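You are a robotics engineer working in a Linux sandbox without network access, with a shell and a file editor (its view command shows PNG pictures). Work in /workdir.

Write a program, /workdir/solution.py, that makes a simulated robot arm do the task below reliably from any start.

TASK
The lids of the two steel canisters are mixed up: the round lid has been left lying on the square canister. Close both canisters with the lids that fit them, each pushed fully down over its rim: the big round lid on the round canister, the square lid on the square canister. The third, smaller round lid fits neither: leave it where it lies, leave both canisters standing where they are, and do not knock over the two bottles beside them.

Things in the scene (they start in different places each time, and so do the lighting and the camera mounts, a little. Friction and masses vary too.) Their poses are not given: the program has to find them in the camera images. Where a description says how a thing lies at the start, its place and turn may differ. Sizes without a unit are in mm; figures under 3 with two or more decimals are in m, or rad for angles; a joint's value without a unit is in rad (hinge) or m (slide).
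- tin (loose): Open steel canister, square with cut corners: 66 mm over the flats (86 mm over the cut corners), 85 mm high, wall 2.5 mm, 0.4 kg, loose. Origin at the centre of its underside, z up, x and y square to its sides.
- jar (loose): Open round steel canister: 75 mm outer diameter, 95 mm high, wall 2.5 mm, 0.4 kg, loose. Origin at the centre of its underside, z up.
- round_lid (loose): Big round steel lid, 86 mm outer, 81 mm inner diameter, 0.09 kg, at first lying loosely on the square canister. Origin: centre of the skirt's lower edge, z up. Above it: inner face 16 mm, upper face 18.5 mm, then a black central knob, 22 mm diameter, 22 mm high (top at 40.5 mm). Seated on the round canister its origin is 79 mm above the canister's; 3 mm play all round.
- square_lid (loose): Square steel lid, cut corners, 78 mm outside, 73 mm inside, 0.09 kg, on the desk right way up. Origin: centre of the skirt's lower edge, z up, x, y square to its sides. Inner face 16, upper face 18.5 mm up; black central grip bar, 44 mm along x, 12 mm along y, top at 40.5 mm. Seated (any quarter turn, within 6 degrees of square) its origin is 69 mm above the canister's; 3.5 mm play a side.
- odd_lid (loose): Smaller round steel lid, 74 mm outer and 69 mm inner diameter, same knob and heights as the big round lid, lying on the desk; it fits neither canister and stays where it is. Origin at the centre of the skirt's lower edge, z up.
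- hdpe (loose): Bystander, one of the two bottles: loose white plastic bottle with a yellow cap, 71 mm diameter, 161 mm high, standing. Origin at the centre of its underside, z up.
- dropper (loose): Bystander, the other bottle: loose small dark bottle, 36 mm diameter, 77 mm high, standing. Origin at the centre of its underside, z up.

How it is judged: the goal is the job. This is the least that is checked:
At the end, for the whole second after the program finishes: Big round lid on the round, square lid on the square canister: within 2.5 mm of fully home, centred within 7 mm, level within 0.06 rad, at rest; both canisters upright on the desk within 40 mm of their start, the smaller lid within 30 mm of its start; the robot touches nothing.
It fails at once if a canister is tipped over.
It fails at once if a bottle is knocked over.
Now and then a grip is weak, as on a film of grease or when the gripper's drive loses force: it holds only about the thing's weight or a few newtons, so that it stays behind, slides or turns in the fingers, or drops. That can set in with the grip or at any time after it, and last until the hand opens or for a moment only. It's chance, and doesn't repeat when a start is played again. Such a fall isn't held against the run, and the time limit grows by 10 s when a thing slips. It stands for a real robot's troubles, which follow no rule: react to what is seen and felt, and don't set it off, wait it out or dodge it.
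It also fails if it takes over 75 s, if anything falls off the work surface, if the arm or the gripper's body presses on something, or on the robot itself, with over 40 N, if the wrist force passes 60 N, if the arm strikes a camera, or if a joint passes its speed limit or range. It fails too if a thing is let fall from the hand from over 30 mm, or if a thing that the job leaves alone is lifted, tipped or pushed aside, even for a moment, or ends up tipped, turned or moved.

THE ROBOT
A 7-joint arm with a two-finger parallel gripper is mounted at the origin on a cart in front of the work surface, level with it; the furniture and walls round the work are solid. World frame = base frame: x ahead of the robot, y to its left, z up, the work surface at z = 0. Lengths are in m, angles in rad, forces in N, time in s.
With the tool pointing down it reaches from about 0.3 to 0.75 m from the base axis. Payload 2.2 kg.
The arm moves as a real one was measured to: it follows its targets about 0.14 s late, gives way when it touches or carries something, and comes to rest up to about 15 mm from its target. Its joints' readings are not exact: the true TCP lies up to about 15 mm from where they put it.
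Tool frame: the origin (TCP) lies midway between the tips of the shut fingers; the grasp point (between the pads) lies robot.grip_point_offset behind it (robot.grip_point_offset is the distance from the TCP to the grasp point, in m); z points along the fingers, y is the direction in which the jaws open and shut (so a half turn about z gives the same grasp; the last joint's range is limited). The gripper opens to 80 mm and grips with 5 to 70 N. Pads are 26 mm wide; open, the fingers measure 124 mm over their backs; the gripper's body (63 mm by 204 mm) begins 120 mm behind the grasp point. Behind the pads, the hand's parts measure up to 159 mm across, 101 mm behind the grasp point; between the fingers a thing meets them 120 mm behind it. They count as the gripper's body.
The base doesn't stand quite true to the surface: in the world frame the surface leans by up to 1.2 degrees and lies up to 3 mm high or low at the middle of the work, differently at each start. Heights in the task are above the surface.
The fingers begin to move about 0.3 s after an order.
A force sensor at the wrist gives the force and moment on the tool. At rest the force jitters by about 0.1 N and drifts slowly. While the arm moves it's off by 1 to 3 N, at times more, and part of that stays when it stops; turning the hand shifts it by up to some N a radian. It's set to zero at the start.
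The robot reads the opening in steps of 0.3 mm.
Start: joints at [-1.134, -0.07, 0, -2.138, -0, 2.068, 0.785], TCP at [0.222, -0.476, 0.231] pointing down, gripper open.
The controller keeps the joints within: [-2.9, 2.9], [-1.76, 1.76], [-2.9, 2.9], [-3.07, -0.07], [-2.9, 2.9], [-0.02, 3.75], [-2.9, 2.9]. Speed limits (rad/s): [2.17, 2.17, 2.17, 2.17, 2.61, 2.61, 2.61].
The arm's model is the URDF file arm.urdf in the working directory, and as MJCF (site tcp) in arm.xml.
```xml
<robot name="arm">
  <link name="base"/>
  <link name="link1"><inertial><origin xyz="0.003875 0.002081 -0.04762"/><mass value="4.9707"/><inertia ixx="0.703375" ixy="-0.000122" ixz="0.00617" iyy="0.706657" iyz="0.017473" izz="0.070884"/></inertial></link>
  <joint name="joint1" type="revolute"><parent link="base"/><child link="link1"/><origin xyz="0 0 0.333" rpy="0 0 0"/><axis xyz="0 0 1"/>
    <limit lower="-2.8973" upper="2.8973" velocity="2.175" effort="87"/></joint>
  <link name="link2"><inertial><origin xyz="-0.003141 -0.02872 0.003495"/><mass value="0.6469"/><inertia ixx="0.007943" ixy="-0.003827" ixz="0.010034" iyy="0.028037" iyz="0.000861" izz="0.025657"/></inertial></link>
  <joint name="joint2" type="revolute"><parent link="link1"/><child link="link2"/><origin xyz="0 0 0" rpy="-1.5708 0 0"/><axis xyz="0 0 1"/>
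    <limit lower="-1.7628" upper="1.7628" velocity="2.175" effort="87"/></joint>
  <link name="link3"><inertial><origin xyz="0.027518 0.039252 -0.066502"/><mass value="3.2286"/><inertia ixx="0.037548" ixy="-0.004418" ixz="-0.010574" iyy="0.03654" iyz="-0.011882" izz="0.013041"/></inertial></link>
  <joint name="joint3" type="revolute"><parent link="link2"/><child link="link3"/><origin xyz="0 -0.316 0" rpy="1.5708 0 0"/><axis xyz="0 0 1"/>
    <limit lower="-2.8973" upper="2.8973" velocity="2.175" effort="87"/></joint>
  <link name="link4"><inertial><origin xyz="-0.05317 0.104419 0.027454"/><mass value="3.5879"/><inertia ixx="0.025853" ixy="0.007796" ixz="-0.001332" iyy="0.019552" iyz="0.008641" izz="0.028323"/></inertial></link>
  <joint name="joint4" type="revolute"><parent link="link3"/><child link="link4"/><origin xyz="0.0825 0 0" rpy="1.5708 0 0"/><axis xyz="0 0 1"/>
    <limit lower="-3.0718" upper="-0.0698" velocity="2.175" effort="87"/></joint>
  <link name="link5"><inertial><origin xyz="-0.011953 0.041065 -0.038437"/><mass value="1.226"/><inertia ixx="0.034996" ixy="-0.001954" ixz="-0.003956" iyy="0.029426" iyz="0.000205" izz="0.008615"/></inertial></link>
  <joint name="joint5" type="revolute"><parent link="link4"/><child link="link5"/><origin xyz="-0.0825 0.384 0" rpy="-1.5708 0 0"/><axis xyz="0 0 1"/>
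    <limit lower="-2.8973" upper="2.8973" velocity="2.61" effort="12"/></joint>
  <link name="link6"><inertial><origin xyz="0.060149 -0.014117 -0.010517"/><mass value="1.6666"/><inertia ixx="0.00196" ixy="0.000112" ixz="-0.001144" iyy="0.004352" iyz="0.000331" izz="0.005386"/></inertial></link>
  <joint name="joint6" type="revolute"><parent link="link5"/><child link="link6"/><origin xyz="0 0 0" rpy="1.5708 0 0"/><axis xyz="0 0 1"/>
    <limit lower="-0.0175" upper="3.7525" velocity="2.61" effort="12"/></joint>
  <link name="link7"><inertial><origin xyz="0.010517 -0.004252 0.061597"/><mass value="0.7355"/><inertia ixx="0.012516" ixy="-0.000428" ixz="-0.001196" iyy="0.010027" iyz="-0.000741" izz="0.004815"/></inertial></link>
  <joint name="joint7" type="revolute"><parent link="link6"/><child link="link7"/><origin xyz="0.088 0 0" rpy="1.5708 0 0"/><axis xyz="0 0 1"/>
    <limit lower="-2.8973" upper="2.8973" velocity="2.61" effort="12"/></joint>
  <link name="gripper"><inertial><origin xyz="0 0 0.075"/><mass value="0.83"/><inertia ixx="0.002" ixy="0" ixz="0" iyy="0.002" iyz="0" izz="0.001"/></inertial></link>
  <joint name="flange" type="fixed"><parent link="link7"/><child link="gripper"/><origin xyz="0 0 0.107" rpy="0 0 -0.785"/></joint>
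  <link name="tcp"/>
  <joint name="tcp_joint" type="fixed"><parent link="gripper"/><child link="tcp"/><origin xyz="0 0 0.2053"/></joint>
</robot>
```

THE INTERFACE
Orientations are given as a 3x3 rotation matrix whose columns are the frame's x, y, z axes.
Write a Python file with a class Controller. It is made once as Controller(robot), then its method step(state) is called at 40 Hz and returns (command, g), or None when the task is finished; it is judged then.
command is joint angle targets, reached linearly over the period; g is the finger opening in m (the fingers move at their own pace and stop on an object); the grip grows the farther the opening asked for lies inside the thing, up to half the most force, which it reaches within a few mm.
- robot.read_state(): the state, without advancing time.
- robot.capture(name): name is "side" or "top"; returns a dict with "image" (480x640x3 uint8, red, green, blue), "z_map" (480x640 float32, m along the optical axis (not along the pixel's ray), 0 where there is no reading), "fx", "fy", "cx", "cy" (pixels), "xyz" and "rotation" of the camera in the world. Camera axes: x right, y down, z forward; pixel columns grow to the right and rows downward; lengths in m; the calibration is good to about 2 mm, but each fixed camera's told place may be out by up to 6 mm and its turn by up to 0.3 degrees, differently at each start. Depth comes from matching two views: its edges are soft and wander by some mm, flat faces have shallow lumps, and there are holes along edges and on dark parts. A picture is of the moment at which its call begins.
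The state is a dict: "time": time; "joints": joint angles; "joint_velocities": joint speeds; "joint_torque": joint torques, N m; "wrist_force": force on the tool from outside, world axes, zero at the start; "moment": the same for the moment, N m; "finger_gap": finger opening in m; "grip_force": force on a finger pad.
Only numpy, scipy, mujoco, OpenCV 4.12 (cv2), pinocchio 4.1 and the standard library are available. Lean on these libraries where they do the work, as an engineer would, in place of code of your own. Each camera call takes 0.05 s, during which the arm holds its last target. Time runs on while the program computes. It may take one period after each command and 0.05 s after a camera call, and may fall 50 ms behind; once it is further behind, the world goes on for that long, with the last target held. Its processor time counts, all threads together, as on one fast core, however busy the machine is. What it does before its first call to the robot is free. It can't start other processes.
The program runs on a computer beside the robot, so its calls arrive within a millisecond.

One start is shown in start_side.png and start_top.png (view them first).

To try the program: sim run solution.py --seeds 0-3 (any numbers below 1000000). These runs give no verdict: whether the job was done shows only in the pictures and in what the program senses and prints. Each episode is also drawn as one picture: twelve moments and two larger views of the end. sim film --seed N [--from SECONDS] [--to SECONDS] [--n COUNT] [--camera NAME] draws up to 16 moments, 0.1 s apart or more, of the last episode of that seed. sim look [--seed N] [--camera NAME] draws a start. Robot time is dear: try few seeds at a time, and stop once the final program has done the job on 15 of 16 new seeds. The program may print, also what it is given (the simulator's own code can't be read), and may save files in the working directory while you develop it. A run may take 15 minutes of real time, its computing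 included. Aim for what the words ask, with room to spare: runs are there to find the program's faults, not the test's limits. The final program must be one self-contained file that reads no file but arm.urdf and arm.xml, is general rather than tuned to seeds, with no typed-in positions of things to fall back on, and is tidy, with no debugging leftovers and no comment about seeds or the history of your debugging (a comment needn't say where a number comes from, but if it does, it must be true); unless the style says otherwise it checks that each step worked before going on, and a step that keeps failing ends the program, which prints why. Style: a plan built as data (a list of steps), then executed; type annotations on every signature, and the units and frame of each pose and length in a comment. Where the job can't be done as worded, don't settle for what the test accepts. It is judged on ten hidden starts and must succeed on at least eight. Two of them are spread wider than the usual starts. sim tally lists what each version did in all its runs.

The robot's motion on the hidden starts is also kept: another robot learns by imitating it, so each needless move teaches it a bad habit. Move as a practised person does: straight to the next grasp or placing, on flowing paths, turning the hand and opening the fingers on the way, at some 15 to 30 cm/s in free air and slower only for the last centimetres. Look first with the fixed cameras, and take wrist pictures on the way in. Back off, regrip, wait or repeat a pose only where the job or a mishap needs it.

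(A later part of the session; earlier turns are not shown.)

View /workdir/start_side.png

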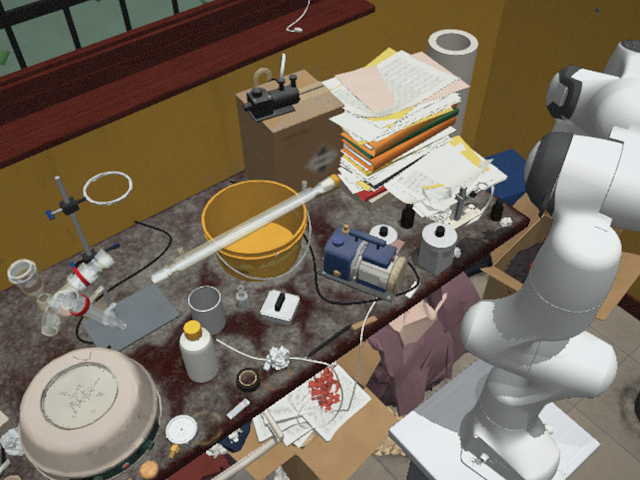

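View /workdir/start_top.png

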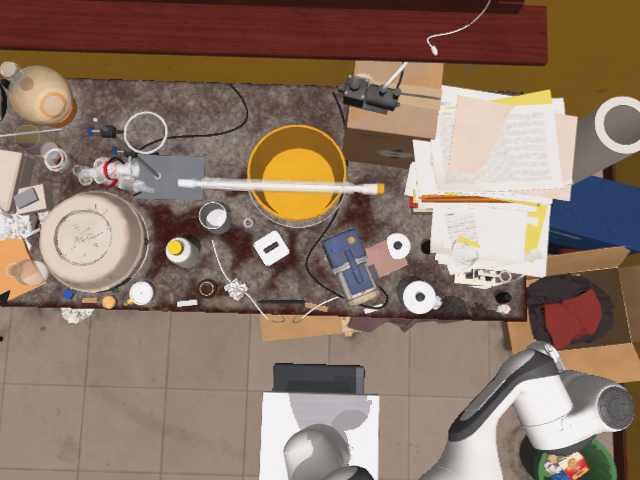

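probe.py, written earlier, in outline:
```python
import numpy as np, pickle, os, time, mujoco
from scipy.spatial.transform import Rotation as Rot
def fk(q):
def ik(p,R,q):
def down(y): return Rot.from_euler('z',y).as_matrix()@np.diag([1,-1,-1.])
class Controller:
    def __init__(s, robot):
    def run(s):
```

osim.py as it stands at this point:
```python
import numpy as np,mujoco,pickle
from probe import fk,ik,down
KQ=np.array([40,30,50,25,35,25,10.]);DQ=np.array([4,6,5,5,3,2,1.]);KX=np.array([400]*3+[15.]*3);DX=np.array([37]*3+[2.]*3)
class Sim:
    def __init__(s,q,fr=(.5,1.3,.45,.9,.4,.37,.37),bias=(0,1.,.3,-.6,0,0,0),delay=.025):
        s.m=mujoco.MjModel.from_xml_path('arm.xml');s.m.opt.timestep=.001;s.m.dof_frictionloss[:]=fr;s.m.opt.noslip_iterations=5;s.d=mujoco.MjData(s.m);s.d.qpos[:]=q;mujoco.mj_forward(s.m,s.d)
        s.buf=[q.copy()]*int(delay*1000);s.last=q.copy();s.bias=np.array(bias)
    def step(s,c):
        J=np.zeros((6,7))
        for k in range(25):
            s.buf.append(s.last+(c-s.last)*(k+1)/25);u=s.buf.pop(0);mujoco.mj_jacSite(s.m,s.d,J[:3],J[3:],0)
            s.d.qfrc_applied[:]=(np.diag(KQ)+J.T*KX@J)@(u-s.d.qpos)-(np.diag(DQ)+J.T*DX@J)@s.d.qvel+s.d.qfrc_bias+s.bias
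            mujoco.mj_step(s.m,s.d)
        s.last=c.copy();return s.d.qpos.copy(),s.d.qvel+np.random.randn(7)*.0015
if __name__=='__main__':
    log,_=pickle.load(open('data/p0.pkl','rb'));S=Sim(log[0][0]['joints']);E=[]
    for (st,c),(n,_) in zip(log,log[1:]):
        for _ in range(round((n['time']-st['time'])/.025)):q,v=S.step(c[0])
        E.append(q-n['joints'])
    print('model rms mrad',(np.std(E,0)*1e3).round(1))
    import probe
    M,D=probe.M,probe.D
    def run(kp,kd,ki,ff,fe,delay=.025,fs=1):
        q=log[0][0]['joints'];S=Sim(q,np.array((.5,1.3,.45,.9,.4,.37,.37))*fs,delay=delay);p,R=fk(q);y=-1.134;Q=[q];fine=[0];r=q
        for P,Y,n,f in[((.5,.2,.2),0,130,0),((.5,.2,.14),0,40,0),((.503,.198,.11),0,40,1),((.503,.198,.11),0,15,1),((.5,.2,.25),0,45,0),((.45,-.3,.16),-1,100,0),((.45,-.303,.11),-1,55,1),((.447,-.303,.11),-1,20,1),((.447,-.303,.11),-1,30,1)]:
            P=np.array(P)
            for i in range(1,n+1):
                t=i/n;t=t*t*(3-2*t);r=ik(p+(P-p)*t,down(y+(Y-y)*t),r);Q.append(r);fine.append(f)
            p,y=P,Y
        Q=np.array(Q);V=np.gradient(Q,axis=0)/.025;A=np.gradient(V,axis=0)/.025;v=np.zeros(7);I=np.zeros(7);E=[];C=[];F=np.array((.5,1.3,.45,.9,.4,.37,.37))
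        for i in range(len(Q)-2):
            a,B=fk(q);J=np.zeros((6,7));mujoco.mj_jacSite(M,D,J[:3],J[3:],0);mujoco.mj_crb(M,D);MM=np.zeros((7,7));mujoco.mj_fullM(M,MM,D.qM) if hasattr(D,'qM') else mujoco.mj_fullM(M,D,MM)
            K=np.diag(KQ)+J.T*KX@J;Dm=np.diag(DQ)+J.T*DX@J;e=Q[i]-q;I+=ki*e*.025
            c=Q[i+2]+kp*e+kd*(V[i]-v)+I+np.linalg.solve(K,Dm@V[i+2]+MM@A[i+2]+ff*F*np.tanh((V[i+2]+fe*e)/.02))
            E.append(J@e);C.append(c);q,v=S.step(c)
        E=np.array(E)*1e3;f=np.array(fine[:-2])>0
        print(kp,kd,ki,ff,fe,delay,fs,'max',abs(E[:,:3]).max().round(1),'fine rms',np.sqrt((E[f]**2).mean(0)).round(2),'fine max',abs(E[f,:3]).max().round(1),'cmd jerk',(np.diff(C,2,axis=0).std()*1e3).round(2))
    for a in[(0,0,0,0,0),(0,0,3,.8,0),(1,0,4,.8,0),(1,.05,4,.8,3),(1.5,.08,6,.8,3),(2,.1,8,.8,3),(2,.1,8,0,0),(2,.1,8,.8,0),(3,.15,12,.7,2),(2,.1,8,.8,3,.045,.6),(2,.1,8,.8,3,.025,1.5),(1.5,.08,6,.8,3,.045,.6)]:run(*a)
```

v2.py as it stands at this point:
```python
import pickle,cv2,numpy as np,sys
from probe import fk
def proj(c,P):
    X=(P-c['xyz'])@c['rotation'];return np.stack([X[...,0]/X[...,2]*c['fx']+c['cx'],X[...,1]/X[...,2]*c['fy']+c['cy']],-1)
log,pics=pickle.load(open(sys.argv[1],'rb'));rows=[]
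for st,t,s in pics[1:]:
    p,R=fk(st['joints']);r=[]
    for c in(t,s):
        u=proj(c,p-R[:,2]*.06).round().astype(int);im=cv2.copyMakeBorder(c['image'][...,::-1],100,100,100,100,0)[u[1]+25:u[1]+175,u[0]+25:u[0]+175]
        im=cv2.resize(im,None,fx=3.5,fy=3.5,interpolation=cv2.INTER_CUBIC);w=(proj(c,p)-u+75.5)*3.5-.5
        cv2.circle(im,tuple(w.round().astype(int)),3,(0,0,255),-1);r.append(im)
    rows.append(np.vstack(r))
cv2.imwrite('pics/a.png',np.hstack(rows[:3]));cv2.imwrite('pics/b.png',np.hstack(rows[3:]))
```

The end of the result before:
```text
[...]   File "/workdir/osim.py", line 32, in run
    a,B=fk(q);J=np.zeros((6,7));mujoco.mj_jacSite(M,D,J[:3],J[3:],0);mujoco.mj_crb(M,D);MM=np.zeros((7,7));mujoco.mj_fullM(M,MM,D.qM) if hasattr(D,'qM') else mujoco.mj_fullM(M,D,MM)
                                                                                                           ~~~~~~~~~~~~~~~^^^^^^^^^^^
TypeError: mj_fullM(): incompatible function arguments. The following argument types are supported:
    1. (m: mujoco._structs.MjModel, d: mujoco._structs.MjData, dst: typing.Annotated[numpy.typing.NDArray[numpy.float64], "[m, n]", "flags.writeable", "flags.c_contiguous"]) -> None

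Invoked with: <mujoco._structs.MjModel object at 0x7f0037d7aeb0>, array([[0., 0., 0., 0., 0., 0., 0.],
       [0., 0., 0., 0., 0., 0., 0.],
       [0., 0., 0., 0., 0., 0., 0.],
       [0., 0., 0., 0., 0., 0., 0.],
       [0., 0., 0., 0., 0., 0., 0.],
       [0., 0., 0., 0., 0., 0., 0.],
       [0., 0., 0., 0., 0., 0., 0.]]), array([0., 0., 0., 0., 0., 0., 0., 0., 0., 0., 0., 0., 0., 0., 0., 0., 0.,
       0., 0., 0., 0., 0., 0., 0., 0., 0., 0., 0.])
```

```bash
cd /workdir; sed -i "s/mujoco.mj_crb(M,D);MM=np.zeros((7,7));mujoco.mj_fullM(M,MM,D.qM) if hasattr(D,'qM') else mujoco.mj_fullM(M,D,MM)/mujoco.mj_makeM(M,D);MM=np.zeros((7,7));mujoco.mj_fullM(M,D,MM)/" osim.py; python osim.py
```

```text
model rms mrad [1.5 2.7 1.8 2.6 0.7 5.1 1.8]
0 0 0 0 0 0.025 1 max 10.7 fine rms [1.37 1.38 1.46 4.18 5.12 8.6 ] fine max 4.0 cmd jerk 0.43
0 0 3 0.8 0 0.025 1 max 3.9 fine rms [0.41 0.36 0.97 1.36 1.31 4.42] fine max 1.6 cmd jerk 0.94
1 0 4 0.8 0 0.025 1 max 2.9 fine rms [0.46 0.27 0.72 0.65 0.95 2.13] fine max 1.7 cmd jerk 0.94
1 0.05 4 0.8 3 0.025 1 max 2.5 fine rms [0.3  0.22 0.48 0.51 0.96 1.68] fine max 1.3 cmd jerk 0.96
1.5 0.08 6 0.8 3 0.025 1 max 2.1 fine rms [0.22 0.15 0.39 0.44 0.74 1.37] fine max 1.1 cmd jerk 1.01
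2 0.1 8 0.8 3 0.025 1 max 1.9 fine rms [0.17 0.13 0.32 0.37 0.59 1.13] fine max 1.0 cmd jerk 1.07
2 0.1 8 0 0 0.025 1 max 4.7 fine rms [0.41 0.25 0.56 0.9  0.92 1.43] fine max 1.6 cmd jerk 0.83
2 0.1 8 0.8 0 0.025 1 max 1.8 fine rms [0.27 0.1  0.38 0.59 0.51 1.45] fine max 1.1 cmd jerk 1.1
3 0.15 12 0.7 2 0.025 1 max 4009.2 fine rms [ 797.82  937.02  701.39 2726.36 2525.77 3209.55] fine max 4009.2 cmd jerk 23633.02
2 0.1 8 0.8 3 0.045 0.6 max 2.1 fine rms [0.23 0.2  0.33 0.38 0.61 0.49] fine max 1.0 cmd jerk 1.42
2 0.1 8 0.8 3 0.025 1.5 max 4.0 fine rms [0.38 0.23 0.54 0.61 0.97 1.9 ] fine max 1.6 cmd jerk 1.17
1.5 0.08 6 0.8 3 0.045 0.6 max 2.2 fine rms [0.21 0.23 0.33 0.4  0.48 0.51] fine max 1.2 cmd jerk 1.09
```

```bash
cd /workdir; cat > probe2.py <<'E'
exec(open('probe.py').read().split('class Controller')[0])
KQ=np.array([40,30,50,25,35,25,10.]);DQ=np.array([4,6,5,5,3,2,1.]);KX=np.array([400]*3+[15.]*3);DX=np.array([37]*3+[2.]*3);F=np.array((.5,1.3,.45,.9,.4,.37,.37))
class Controller:
    def __init__(s, robot):
        s.r=robot;s.g=s.run();s.log=[];s.pics=[];s.I=np.zeros(7)
    def run(s):
        r=s.st['joints'].copy();p,R=fk(r);y=np.arctan2(R[1,0],R[0,0])
        s.pics.append((s.st,s.r.capture('top'),s.r.capture('side')))
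        for P,Y,g in [((.45,-.3,.2),-.9,.045),((.47,-.28,.2),0,.045),((.47,-.28,.21),.65,.045),((.55,-.24,.23),-1.6,.045),((.40,-.1,.26),-.6,.045),((.42,.1,.21),-.6,.045),((.42,.3,.21),.2,.045),((.55,.33,.22),1.5,.045),((.45,.2,.21),-.5,.02)]:
            P=np.array(P);Q=[r];n=int(max(45,abs(Y-y)*32))
            for i in range(1,n+15):
                t=min(i/n,1);t=t**3*(10-15*t+6*t*t);r=ik(p+(P-p)*t,down(y+(Y-y)*t),r);Q.append(r)
            Q=np.array(Q);V=np.gradient(Q,axis=0)/.025;A=np.gradient(V,axis=0)/.025;E=[]
            for i in range(len(Q)-2):
                q,v=s.st['joints'],s.st['joint_velocities'];fk(q);J=np.zeros((6,7));mujoco.mj_jacSite(M,D,J[:3],J[3:],0);mujoco.mj_makeM(M,D);MM=np.zeros((7,7));mujoco.mj_fullM(M,D,MM)
                K=np.diag(KQ)+J.T*KX@J;Dm=np.diag(DQ)+J.T*DX@J;e=Q[i]-q;s.I+=5*e*.025;E.append(J@e)
                yield Q[i+2]+1.2*e+.04*(V[i]-v)+s.I+np.linalg.solve(K,Dm@V[i+2]+MM@A[i+2]+.7*F*np.tanh((V[i+2]+3*e)/.02)),g
            p,y=P,Y
            print((E[-1]*1e3).round(1),(abs(np.array(E)).max(0)*1e3).round(1))
            s.pics.append((s.st,s.r.capture('top'),s.r.capture('side')))
        pickle.dump((s.log,s.pics),open('data/c_%d.pkl'%time.time_ns(),'wb'))
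    def step(s, st):
        s.st=st;c=next(s.g,None)
        if c: s.log.append((st,c))
        return c
E
(head -15 probe.py | sed '/^class/,$d'; sed -n '/^def ik/,/^def down/p' probe.py; tail -n +2 probe2.py) > p2.py; python - <<'E'
s=open('/workdir/probe.py').read().split('class Controller')[0]+open('/workdir/probe2.py').read().split('\n',1)[1]
open('/workdir/p2.py','w').write(s)
E
sim run p2.py --seeds 1-4; i=0; for f in data/c_*; do mv $f data/c$i.pkl; i=$((i+1)); done
cat > v3.py <<'E'
import pickle,cv2,numpy as np,sys
from probe import fk
def proj(c,P):
    X=(P-c['xyz'])@c['rotation'];return np.stack([X[...,0]/X[...,2]*c['fx']+c['cx'],X[...,1]/X[...,2]*c['fy']+c['cy']],-1)
if __name__=='__main__':
  log,pics=pickle.load(open(sys.argv[1],'rb'));rows=[]
  for st,t,c in pics[1:]:
    p,R=fk(st['joints']);u=proj(c,p-R[:,2]*.05).round().astype(int);im=c['image'][u[1]-40:u[1]+40,u[0]-40:u[0]+40,::-1]
    im=cv2.resize(im,None,fx=7,fy=7,interpolation=cv2.INTER_CUBIC);w=(proj(c,p)-u+40.5)*7-.5
    cv2.circle(im,tuple(w.round().astype(int)),3,(0,0,255),-1);rows.append(im)
  cv2.imwrite('pics/a.png',np.vstack([np.hstack(rows[i:i+3]) for i in(0,3,6)]))
E
python v3.py data/c0.pkl
```

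View /workdir/pics/a.png

```text
seed 1: ran (16.5 s)
  peaks (forces smoothed over 0.04 s; joint_speed as a share of its limit): {'wrist_N': 1.99, 'joint_speed': 0.95}
  printed:
    [ 0.4 -1.4 -0.3 -0.4  0.4 -1.3] [3.  1.5 1.6 3.9 5.2 4.3]
    [ 0.1 -0.1  0.   0.3  1.6  1.8] [0.9 1.3 0.4 1.  2.7 4.2]
    [-0.6  0.1  0.5 -0.5  0.3  1.5] [1.2 0.5 1.4 1.1 1.5 2. ]
    [-0.  -0.1 -0.2  0.1  1.9 -2.2] [1.3 1.1 1.9 2.  2.2 3.7]
    [ 0.4  0.5  0.2  1.8 -3.2  1.6] [3.8 1.5 2.1 4.3 9.3 3.2]
    [ 1.3 -1.7 -0.2 -4.4 -0.4 -0.7] [1.7 2.3 1.3 7.  3.5 6.1]
    [ 0.6 -0.5 -0.4 -1.9  1.7  1.6] [1.5 1.7 1.4 4.5 4.4 3.5]
    [-0.3 -0.1 -0.6 -1.5  1.9  2.3] [1.3 1.7 1.7 3.7 6.4 4.8]
    [ 0.3 -0.1  0.5  0.3 -2.4 -2. ] [2.7 1.1 1.  1.6 3.9 3.3]
seed 2: ran (16.5 s)
  peaks (forces smoothed over 0.04 s; joint_speed as a share of its limit): {'wrist_N': 1.99, 'joint_speed': 0.95}
  printed:
    [ 0.4 -1.4 -0.3 -0.4  0.4 -1.3] [3.1 1.5 1.6 3.9 5.2 4.3]
    [ 0.1 -0.1  0.   0.3  1.5  1.8] [0.9 1.3 0.4 1.  2.6 4.1]
    [-0.6  0.2  0.5 -0.4  0.3  1.6] [1.2 0.5 1.5 1.  1.5 2. ]
    [-0.  -0.1 -0.2  0.2  1.9 -2.1] [1.3 1.1 1.8 2.  2.2 3.7]
    [ 0.4  0.5  0.2  1.5 -3.2  1.6] [3.8 1.4 2.1 4.1 9.2 3.2]
    [ 1.3 -1.6 -0.2 -4.2 -0.4 -0.8] [1.7 2.4 1.3 7.  3.4 5.9]
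    [ 0.6 -0.5 -0.4 -2.   1.6  1.6] [1.4 1.6 1.4 4.2 4.4 3.6]
    [-0.3 -0.1 -0.6 -1.6  1.9  2.3] [1.3 1.7 1.7 3.6 6.5 4.8]
    [ 0.2 -0.   0.5  0.7 -2.2 -2.1] [2.7 1.2 1.  1.7 3.8 3.3]
seed 3: ran (16.5 s)
  peaks (forces smoothed over 0.04 s; joint_speed as a share of its limit): {'wrist_N': 1.99, 'joint_speed': 0.95}
  printed:
    [ 0.4 -1.4 -0.3 -0.4  0.4 -1.3] [3.  1.5 1.6 3.9 5.2 4.3]
    [ 0.1 -0.1  0.   0.2  1.5  1.8] [1.  1.3 0.4 1.  2.6 4.2]
    [-0.6  0.2  0.5 -0.5  0.3  1.6] [1.2 0.5 1.4 1.1 1.5 2. ]
    [-0.  -0.1 -0.2  0.2  1.9 -2.2] [1.3 1.2 1.8 2.  2.2 3.7]
    [ 0.4  0.5  0.2  1.8 -3.2  1.5] [3.8 1.5 2.1 4.3 9.3 3.2]
    [ 1.3 -1.7 -0.2 -4.5 -0.4 -0.7] [1.7 2.3 1.2 7.  3.5 6. ]
    [ 0.6 -0.5 -0.4 -1.9  1.7  1.6] [1.4 1.7 1.4 4.5 4.4 3.6]
    [-0.3 -0.1 -0.6 -1.5  2.   2.3] [1.3 1.7 1.7 3.7 6.4 4.9]
    [ 0.3 -0.1  0.5  0.3 -2.4 -2. ] [2.7 1.1 1.  1.6 3.9 3.4]
seed 4: ran (16.5 s)
  peaks (forces smoothed over 0.04 s; joint_speed as a share of its limit): {'wrist_N': 1.98, 'joint_speed': 0.95}
  printed:
    [ 0.4 -1.4 -0.3 -0.4  0.4 -1.3] [3.1 1.5 1.6 3.9 5.2 4.4]
    [ 0.1 -0.1  0.   0.3  1.5  1.9] [0.9 1.3 0.4 1.  2.7 4.2]
    [-0.6  0.1  0.5 -0.5  0.3  1.5] [1.2 0.5 1.4 1.  1.5 2. ]
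    [-0.  -0.1 -0.2  0.2  1.9 -2.2] [1.3 1.1 1.8 2.  2.2 3.7]
    [ 0.4  0.5  0.2  1.7 -3.1  1.5] [3.8 1.5 2.1 4.2 9.2 3.2]
    [ 1.3 -1.7 -0.2 -4.3 -0.4 -0.8] [1.7 2.3 1.2 7.  3.4 6. ]
    [ 0.6 -0.5 -0.4 -1.9  1.7  1.6] [1.4 1.7 1.4 4.4 4.4 3.6]
    [-0.3 -0.1 -0.6 -1.5  1.9  2.3] [1.3 1.7 1.7 3.7 6.4 4.8]
    [ 0.3 -0.1  0.5  0.4 -2.3 -2. ] [2.7 1.1 1.  1.7 3.9 3.3]
seed 1 drawn, picture: /workdir/pics/film_17_1.png
seed 2 drawn, picture: /workdir/pics/film_17_2.png
seed 3 drawn, picture: /workdir/pics/film_17_3.png
seed 4 drawn, picture: /workdir/pics/film_17_4.png
4 run
```

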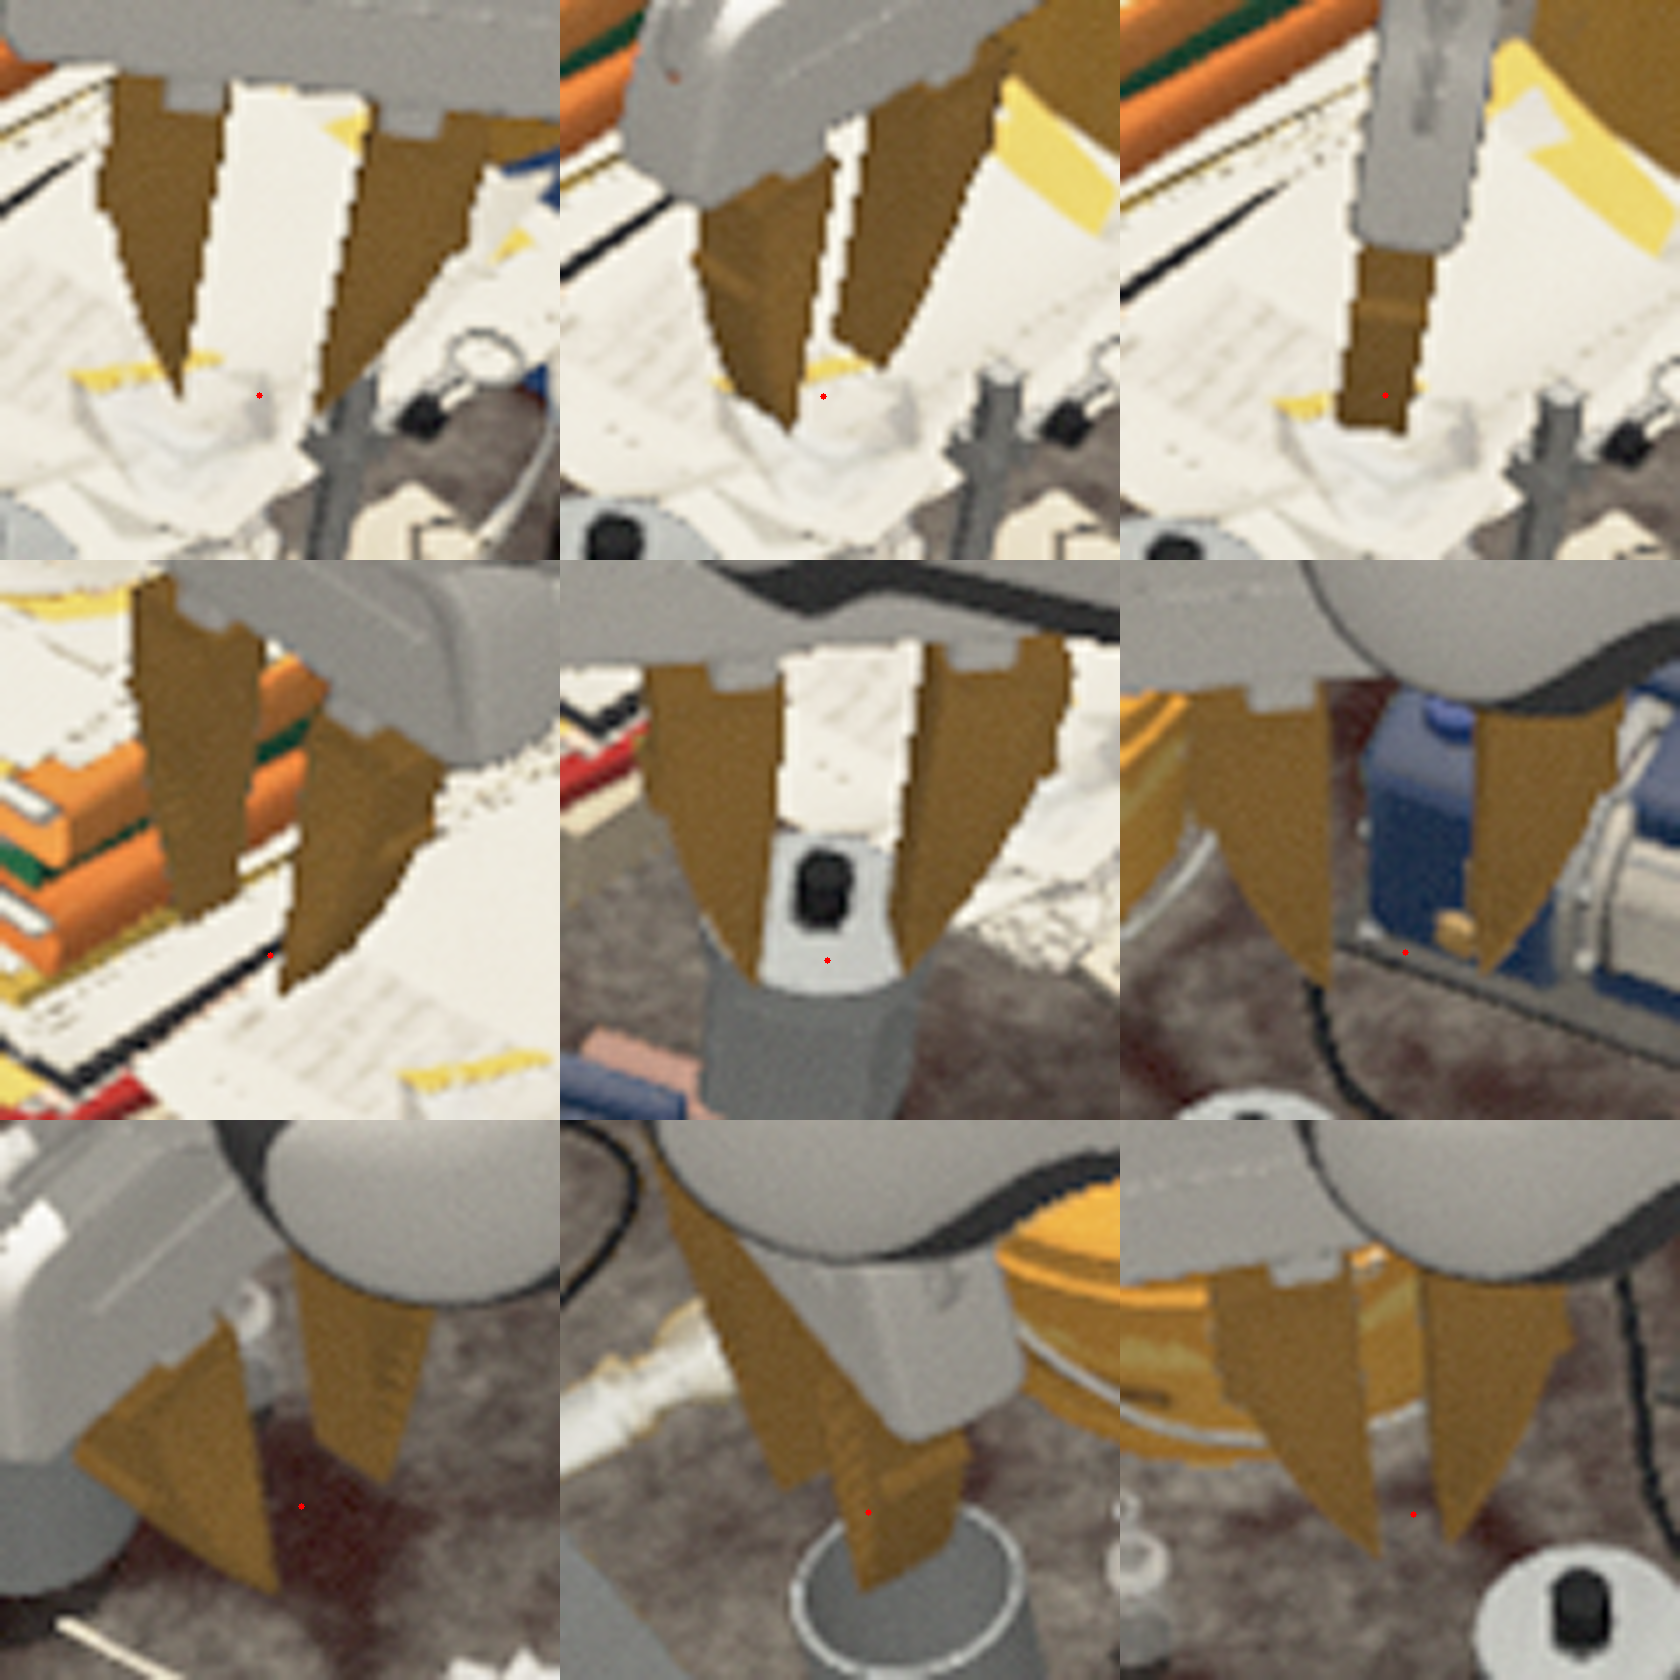

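```bash
cd /workdir; cat > v4.py <<'E'
import pickle,cv2,numpy as np,sys
from probe import fk
from v3 import proj
log,pics=pickle.load(open(sys.argv[1],'rb'));rows=[[],[]]
for i in (0,1,5,7,8):
  st,t,s=pics[i]
  for k,c in enumerate((t,s)):
    p,R=fk(st['joints']);P=p-R[:,2]*.39;u=proj(c,P).round().astype(int);im=cv2.copyMakeBorder(c['image'][...,::-1],200,200,200,200,0)[u[1]+155:u[1]+245,u[0]+155:u[0]+245]
    im=cv2.resize(im,None,fx=4,fy=4,interpolation=cv2.INTER_CUBIC);w=(proj(c,P)-u+45.5)*4-.5
    cv2.circle(im,tuple(w.round().astype(int)),3,(0,0,255),-1);rows[k].append(im)
    if k==0:print(np.median(c['z_map'][u[1]-6:u[1]+6,u[0]-6:u[0]+6])-((P-c['xyz'])@c['rotation'])[2])
cv2.imwrite('pics/a.png',np.vstack([np.hstack(r) for r in rows]))
E
python v4.py data/c0.pkl
```

View /workdir/pics/a.png

```text
0.0020065700233149464
0.0013168469153579387
0.0021986108441980345
9.154398224742177e-05
-0.0005262025228371936
```

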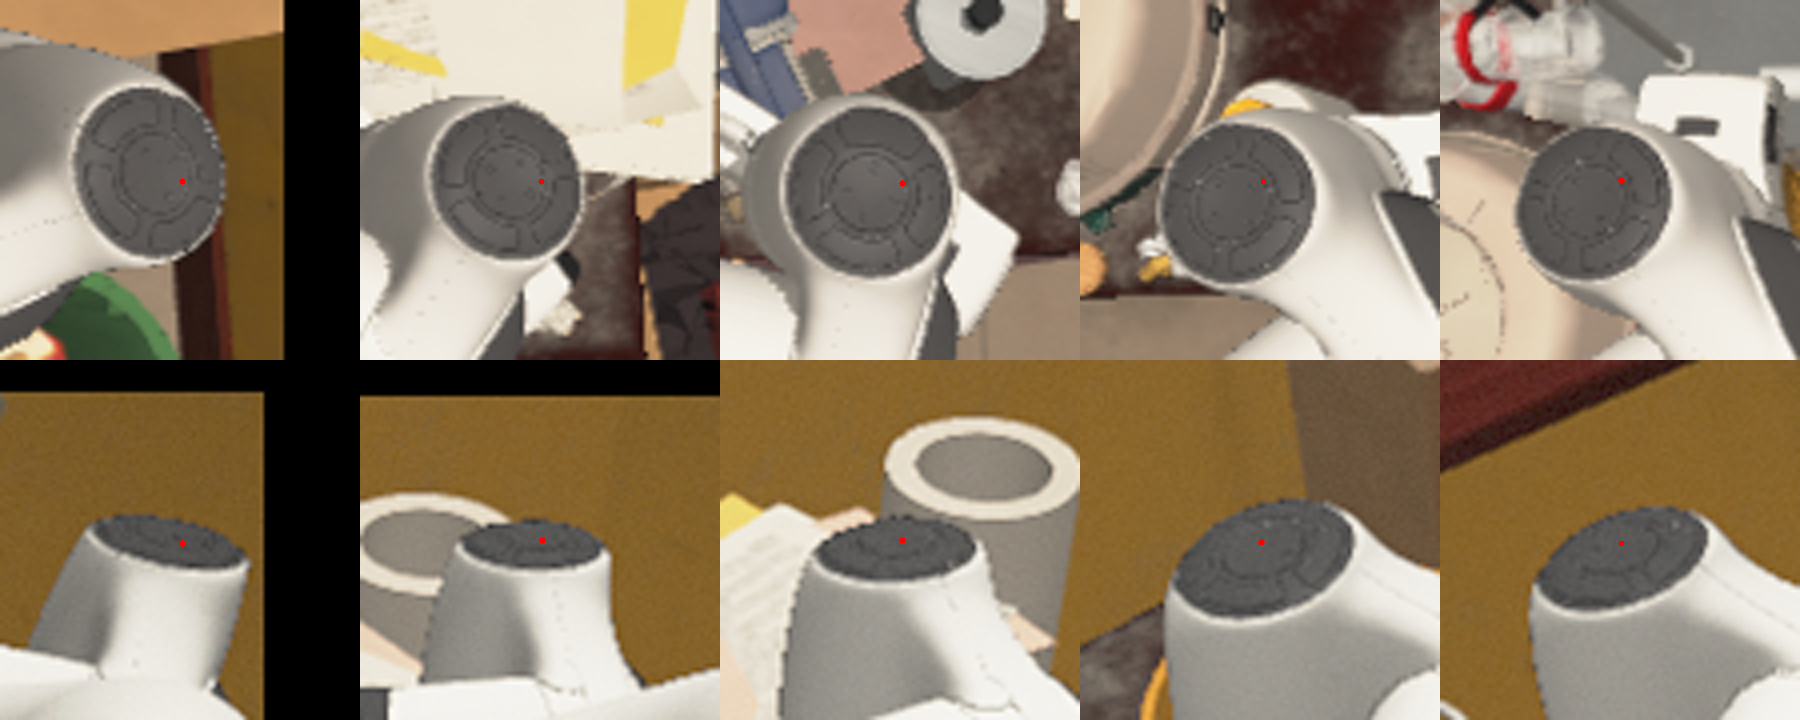

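```bash
cd /workdir; cat > cal.py <<'E'
import pickle,cv2,numpy as np,sys,mujoco
from scipy.optimize import least_squares
from scipy.spatial.transform import Rotation as Rot
from probe import M,D,fk
rv=lambda r:cv2.Rodrigues(np.asarray(r,float))[0]
def frames(q):
    p,R=fk(q);return p,R,D.xpos[6].copy(),D.xmat[6].reshape(3,3).copy()
def proj(c,e,P):
    X=(P-c['xyz']-e[:3])@(rv(e[3:])@c['rotation']);return np.stack([X[...,0]/X[...,2]*c['fx']+c['cx'],X[...,1]/X[...,2]*c['fy']+c['cy']],-1)
A=np.linspace(0,2*np.pi,49)
def cap(g):  # link6 frame: y is up when the hand points down
    R=rv([g[5],0,-g[3]]);return g[:3]+np.c_[g[4]*np.cos(A),0*A,(g[4]+g[6])*np.sin(A)]@R.T
S=np.array([0,.02,.04,.06,.075])
def finger(g,gap,sg):
    t=g[7:12];w=g[12]+g[13]*S/.075
    return np.array([[sx*w[i],sg*(gap/2+g[15]+o*t[i]),-S[i]+g[14]] for i in range(5) for o in((0,1) if i in(0,4) else (1,)) for sx in(1,-1)])
g0=np.array([.088,.078,0,.26,.036,0,0, .001,.012,.022,.031,.037,.013,0,0,0])
data=[pickle.load(open(f'data/c{i}.pkl','rb'))[1] for i in range(4)]+[pickle.load(open('data/p0.pkl','rb'))[1]]
def world(g,x,st):
    p,R,p6,R6=frames(st['joints']+x[:7]);return [cap(g)@R6.T+p6]+[finger(g,st['finger_gap'],s)@R.T+p for s in(1,-1)]
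def assoc(g,x,st,c,e,part,reach):
    W=world(g,x,st);U=[proj(c,e,w) for w in W];items=[]
    im=c['image'].astype(np.float32)
    if part==0:
        f=-im[...,2]
        items=[(0,i,i+1,.5) for i in range(48) if c['fx']<600 or (U[0][i,1]>U[0][:,1].mean()-1)]
    else:
        f=im[...,1]-im[...,2];H=[cv2.convexHull(u.astype(np.float32),returnPoints=False)[:,0] for u in U[1:]]
        p,R=fk(st['joints']+x[:7]);B=cv2.convexHull(proj(c,e,np.array([[a*.032,b*.102,-z] for a in(1,-1) for b in(1,-1) for z in(.135,.2)])@R.T+p).astype(np.float32))
        for k in(1,2):
            h=H[k-1];L=finger(g,0,1)
            for i,j in zip(h,np.roll(h,-1)):
                n=max(1,int(np.linalg.norm(U[k][i]-U[k][j])/1.5))
                for t in (np.arange(n)+.5)/n:
                    u=U[k][i]*(1-t)+U[k][j]*t
                    if -(L[i,2]*(1-t)+L[j,2]*t)<.068 and cv2.pointPolygonTest(U[3-k][H[2-k]].astype(np.float32),tuple(u),True)<-2 and cv2.pointPolygonTest(B,tuple(u),True)<-2:items.append((k,i,j,t))
    if len(items)<5:return None
    u=np.array([U[k][i]*(1-t)+U[k][j]*t for k,i,j,t in items]);d=np.array([U[k][j]-U[k][i] for k,i,j,t in items]);n=np.c_[d[:,1],-d[:,0]];n/=np.linalg.norm(n,axis=1)[:,None]
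    n*=np.sign(np.sum(n*(u-np.array([U[k].mean(0) for k,*_ in items])),1))[:,None]
    s=np.arange(-22,22.01,.25);P=(u[:,None]+n[:,None]*s[:,None]).astype(np.float32);pr=cv2.remap(cv2.GaussianBlur(f,(0,0),.6),P[...,0],P[...,1],cv2.INTER_LINEAR,borderMode=cv2.BORDER_REPLICATE)
    r=np.maximum(np.roll(pr,2,1)-np.roll(pr,-2,1),0);sat=r/(r+(20 if part==0 else 8))
    G=np.mgrid[-reach:reach+.01:.5,-reach:reach+.01:.5].reshape(2,-1);ix=np.rint((n@G+22)*4).astype(int);sh=G[:,np.take_along_axis(sat,ix,1).sum(0).argmax()]
    rr=r*(abs(s-(n@sh)[:,None])<=2.5);k=rr.argmax(1);ok=(rr.max(1)>(15 if part==0 else 8))&(abs(s[k]-n@sh)<2.2)
    w=np.maximum(r-.5*rr.max(1)[:,None],0)*(abs(s-s[k][:,None])<1.6);o=(w*s).sum(1)/(w.sum(1)+1e-9)
    it=np.array(items)[ok];off=np.array([0,49,49+14]);k=it[:,0].astype(int)
    return off[k]+it[:,1].astype(int),off[k]+it[:,2].astype(int),it[:,3:4],n[ok],(np.sum(n*u,1)+o)[ok]
SIG=np.r_[[.006]*7,[.004]*3,[.003]*3,[.004]*3,[.003]*3]
z=np.r_[g0,np.zeros(19*len(data))]
GS=np.array([.02,.02,.002,.3,.01,.01,.002]+[.01]*5+[.003,.003,.0003,.001])
for reach in(13,10,3,2):
    obs=[]
    for si,pics in enumerate(data):
        x=z[16+19*si:35+19*si]
        for pi,(st,t,s) in enumerate(pics):
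            for c,sl,part in((t,slice(7,13),0),(s,slice(13,19),0),(s,slice(13,19),1)):
                if part==1 and pi==0:continue
                a=assoc(z[:16],x,st,c,x[sl],part,reach)
                if a and len(a[0])>10:
                    dep=None
                    if c is t:
                        u=proj(c,x[sl],world(z[:16],x,st)[0]).mean(0).round().astype(int);dd=c['z_map'][u[1]-6:u[1]+7,u[0]-6:u[0]+7];dep=np.median(dd[dd>0])
                    obs.append((si,pi,st,c,sl,part,a,dep))
    def one(z,o):
        si,pi,st,c,sl,part,(i,j,t,n,m),dep=o;x=z[16+19*si:35+19*si];W=np.vstack(world(z[:16],x,st));U=proj(c,x[sl],W)
        return np.sum(n*(U[i]*(1-t)+U[j]*t),1)-m,(0 if dep is None else ((W[:48].mean(0)-c['xyz']-x[sl][:3])@(rv(x[sl][3:])@c['rotation']))[2]-dep)
    def res(z):
        L=[one(z,o) for o in obs];r=np.concatenate([l[0] for l in L]);r=np.sign(r)*np.sqrt(np.log1p((r/.6)**2))*.6
        return np.r_[r/.8,np.array([l[1] for l in L])/.004,(z[:16]-g0)/GS,z[16:]/np.tile(SIG,len(data))]
    z=least_squares(res,z,x_scale=.005,max_nfev=8).x;print(z[:16].round(4))
for si in range(len(data)):print((z[16+19*si:35+19*si]*1e3).round(1))
for si in range(len(data)):
  for nm,f in(('topcap',lambda o:o[7] is not None),('sidecap',lambda o:o[7] is None and o[5]==0),('fing',lambda o:o[5]==1)):
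    out=[]
    for o in obs:
        if o[0]==si and f(o):
            r,d=one(z,o);n=o[6][3];k=abs(r)<1.2;out.append('(%.1f %.1f|%.2f%s)'%(*np.linalg.lstsq(n[k],r[k],rcond=None)[0],r[k].std(),' d%.0f'%(d*1e3) if d else ''))
    print(si,nm,' '.join(out))
E
time python cal.py
```

```text
[ 8.690e-02  7.070e-02  7.000e-04  2.428e-01  3.450e-02 -7.300e-03
 -9.000e-04  2.000e-03  1.330e-02  2.220e-02  2.970e-02  3.350e-02
  1.270e-02 -1.200e-03 -1.000e-04  1.000e-04]
[ 8.670e-02  7.150e-02 -5.000e-04  1.965e-01  3.500e-02 -6.100e-03
 -1.400e-03  1.700e-03  1.320e-02  2.200e-02  2.880e-02  3.270e-02
  1.260e-02 -8.000e-04 -1.000e-04  0.000e+00]
[ 8.670e-02  7.150e-02 -4.000e-04  1.927e-01  3.500e-02 -4.700e-03
 -1.300e-03  1.700e-03  1.320e-02  2.190e-02  2.890e-02  3.260e-02
  1.250e-02 -7.000e-04 -1.000e-04  0.000e+00]
[ 8.670e-02  7.150e-02 -4.000e-04  1.926e-01  3.500e-02 -4.700e-03
 -1.300e-03  1.700e-03  1.320e-02  2.190e-02  2.890e-02  3.250e-02
  1.260e-02 -7.000e-04 -1.000e-04  0.000e+00]
[ 4.2 -3.8  8.4  3.3  0.3 -1.  -1.7  2.5 -3.7 -0.6 -3.  -0.2 -1.4 -1.3
  0.  -1.4  2.1 -2.3  0.7]
[ 4.1 -4.6  9.3  5.3 -0.4 -2.8 -1.  -0.6 -0.2 -3.9  3.8  0.5 -2.1 -0.8
 -4.1 -2.7  5.3 -1.1  0.2]
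[ 5.2 -4.6  8.8  5.1  0.4 -2.8 -4.4 -1.8 -1.5 -5.   0.4  2.9  0.6 -2.6
 -2.7  0.6 -3.6  2.3 -2.9]
[ 3.7 -3.5  8.6  1.3  1.1  0.5 -2.2  2.8 -3.2  1.2  0.1 -0.8  2.8 -0.6
  2.3  0.2 -1.2 -2.4 -2.9]
[ 3.5 -5.5  8.6  1.  -1.1 -0.4 -0.5 -3.6 -1.7 -5.8  0.2  1.2  1.4  0.8
 -2.3  1.4 -2.1 -3.7 -2. ]
0 topcap (0.2 0.0|0.26 d2) (0.1 0.1|0.32 d3) (-0.1 0.0|0.24 d-0) (-0.0 0.1|0.24 d1) (-0.0 -0.0|0.20 d-2) (0.0 0.1|0.25 d2) (0.1 0.1|0.26 d-0) (-0.0 -0.1|0.23 d2) (-0.0 -0.1|0.27 d3) (0.0 0.1|0.30 d1)
0 sidecap (0.3 -0.2|0.17) (0.2 0.0|0.22) (0.1 0.0|0.23) (-0.0 -0.0|0.15) (0.1 -0.0|0.20) (0.1 0.0|0.14) (0.0 0.1|0.14) (0.2 0.0|0.16) (-0.1 0.1|0.15) (0.0 0.1|0.11)
0 fing (-0.1 0.2|0.24) (-0.1 0.5|0.27) (-0.1 0.2|0.26) (0.1 0.2|0.33) (-0.0 0.0|0.21) (0.0 -0.1|0.28) (-0.0 -0.2|0.16) (-0.1 0.1|0.23) (-0.0 -0.3|0.17)
1 topcap (0.1 0.0|0.18 d2) (0.0 0.1|0.26 d3) (-0.1 0.0|0.20 d2) (0.0 0.0|0.21 d3) (0.1 -0.0|0.27 d0) (0.0 0.1|0.25 d2) (0.1 0.1|0.30 d2) (-0.1 -0.1|0.23 d3) (-0.2 -0.1|0.27 d4) (0.0 -0.0|0.22 d3)
1 sidecap (0.3 -0.1|0.51) (-0.1 -0.0|0.16) (-0.2 -0.0|0.16) (-0.1 -0.1|0.14) (0.0 -0.0|0.19) (-0.0 -0.0|0.11) (0.1 0.1|0.23) (0.3 0.0|0.22) (0.1 0.0|0.18) (0.0 0.1|0.16)
1 fing (-0.1 0.4|0.19) (-0.0 0.3|0.21) (0.1 0.1|0.29) (-0.3 0.6|0.24) (-0.0 -0.0|0.19) (-0.0 -0.2|0.21) (-0.0 -0.2|0.21) (-0.1 -0.1|0.26) (0.1 -0.1|0.29)
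2 topcap (0.2 0.0|0.27 d1) (-0.0 0.1|0.30 d0) (-0.0 0.1|0.34 d-2) (-0.1 -0.0|0.33 d-0) (-0.2 -0.0|0.36 d1) (0.0 0.1|0.26 d-0) (0.0 0.0|0.21 d2) (-0.1 -0.1|0.26 d1) (-0.1 -0.0|0.26 d0) (0.0 0.1|0.22 d2)
2 sidecap (-0.3 -0.5|0.19) (0.0 -0.0|0.14) (0.1 0.0|0.13) (0.1 -0.1|0.14) (-0.0 -0.0|0.13) (-0.0 0.0|0.15) (-0.0 0.2|0.12) (0.2 0.0|0.14) (0.0 -0.0|0.18) (0.0 0.1|0.14)
2 fing (-0.2 0.4|0.23) (-0.0 0.4|0.28) (-0.0 0.2|0.31) (0.0 0.7|0.39) (-0.1 -0.1|0.26) (0.1 -0.1|0.25) (-0.0 -0.2|0.20) (0.0 0.2|0.31) (-0.1 -0.3|0.36)
3 topcap (0.1 0.0|0.21 d2) (0.0 0.1|0.28 d2) (-0.1 0.0|0.28 d3) (-0.1 0.1|0.29 d1) (-0.0 -0.1|0.25 d2) (0.0 0.1|0.29 d1) (0.1 0.1|0.30 d2) (-0.1 -0.1|0.26 d4) (-0.1 -0.1|0.28 d1) (0.1 0.2|0.28 d3)
3 sidecap (-0.6 -0.4|0.24) (0.2 0.1|0.26) (0.3 0.1|0.28) (0.2 -0.0|0.18) (0.1 -0.0|0.17) (0.1 0.1|0.15) (-0.1 0.2|0.14) (-0.0 -0.0|0.10) (-0.1 0.0|0.15) (-0.1 0.1|0.11)
3 fing (-0.2 0.1|0.32) (-0.1 0.7|0.22) (-0.1 0.4|0.30) (-0.1 -0.1|0.26) (0.1 -0.2|0.26) (-0.0 -0.0|0.22) (-0.1 -0.2|0.27) (-0.0 -0.3|0.29)
4 topcap (0.1 -0.0|0.26 d3) (-0.0 0.1|0.25 d3) (-0.0 0.1|0.24 d4) (0.0 0.1|0.19 d3) (0.1 -0.0|0.15 d5) (0.1 -0.1|0.21 d6) (-0.4 -0.1|0.31 d3)
4 sidecap (0.3 -0.1|0.25) (0.2 -0.1|0.28) (0.1 0.0|0.25) (-0.2 0.1|0.24) (0.1 0.2|0.15) (-0.0 0.2|0.19) (-0.1 -0.1|0.13)
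4 fing (-0.1 0.6|0.29) (-0.1 0.1|0.23) (-0.1 -0.1|0.23) (0.1 -0.3|0.26) (-0.0 -0.1|0.25) (-0.0 -0.2|0.15)

real	0m50.648s
user	1m9.178s
sys	0m0.260s
```

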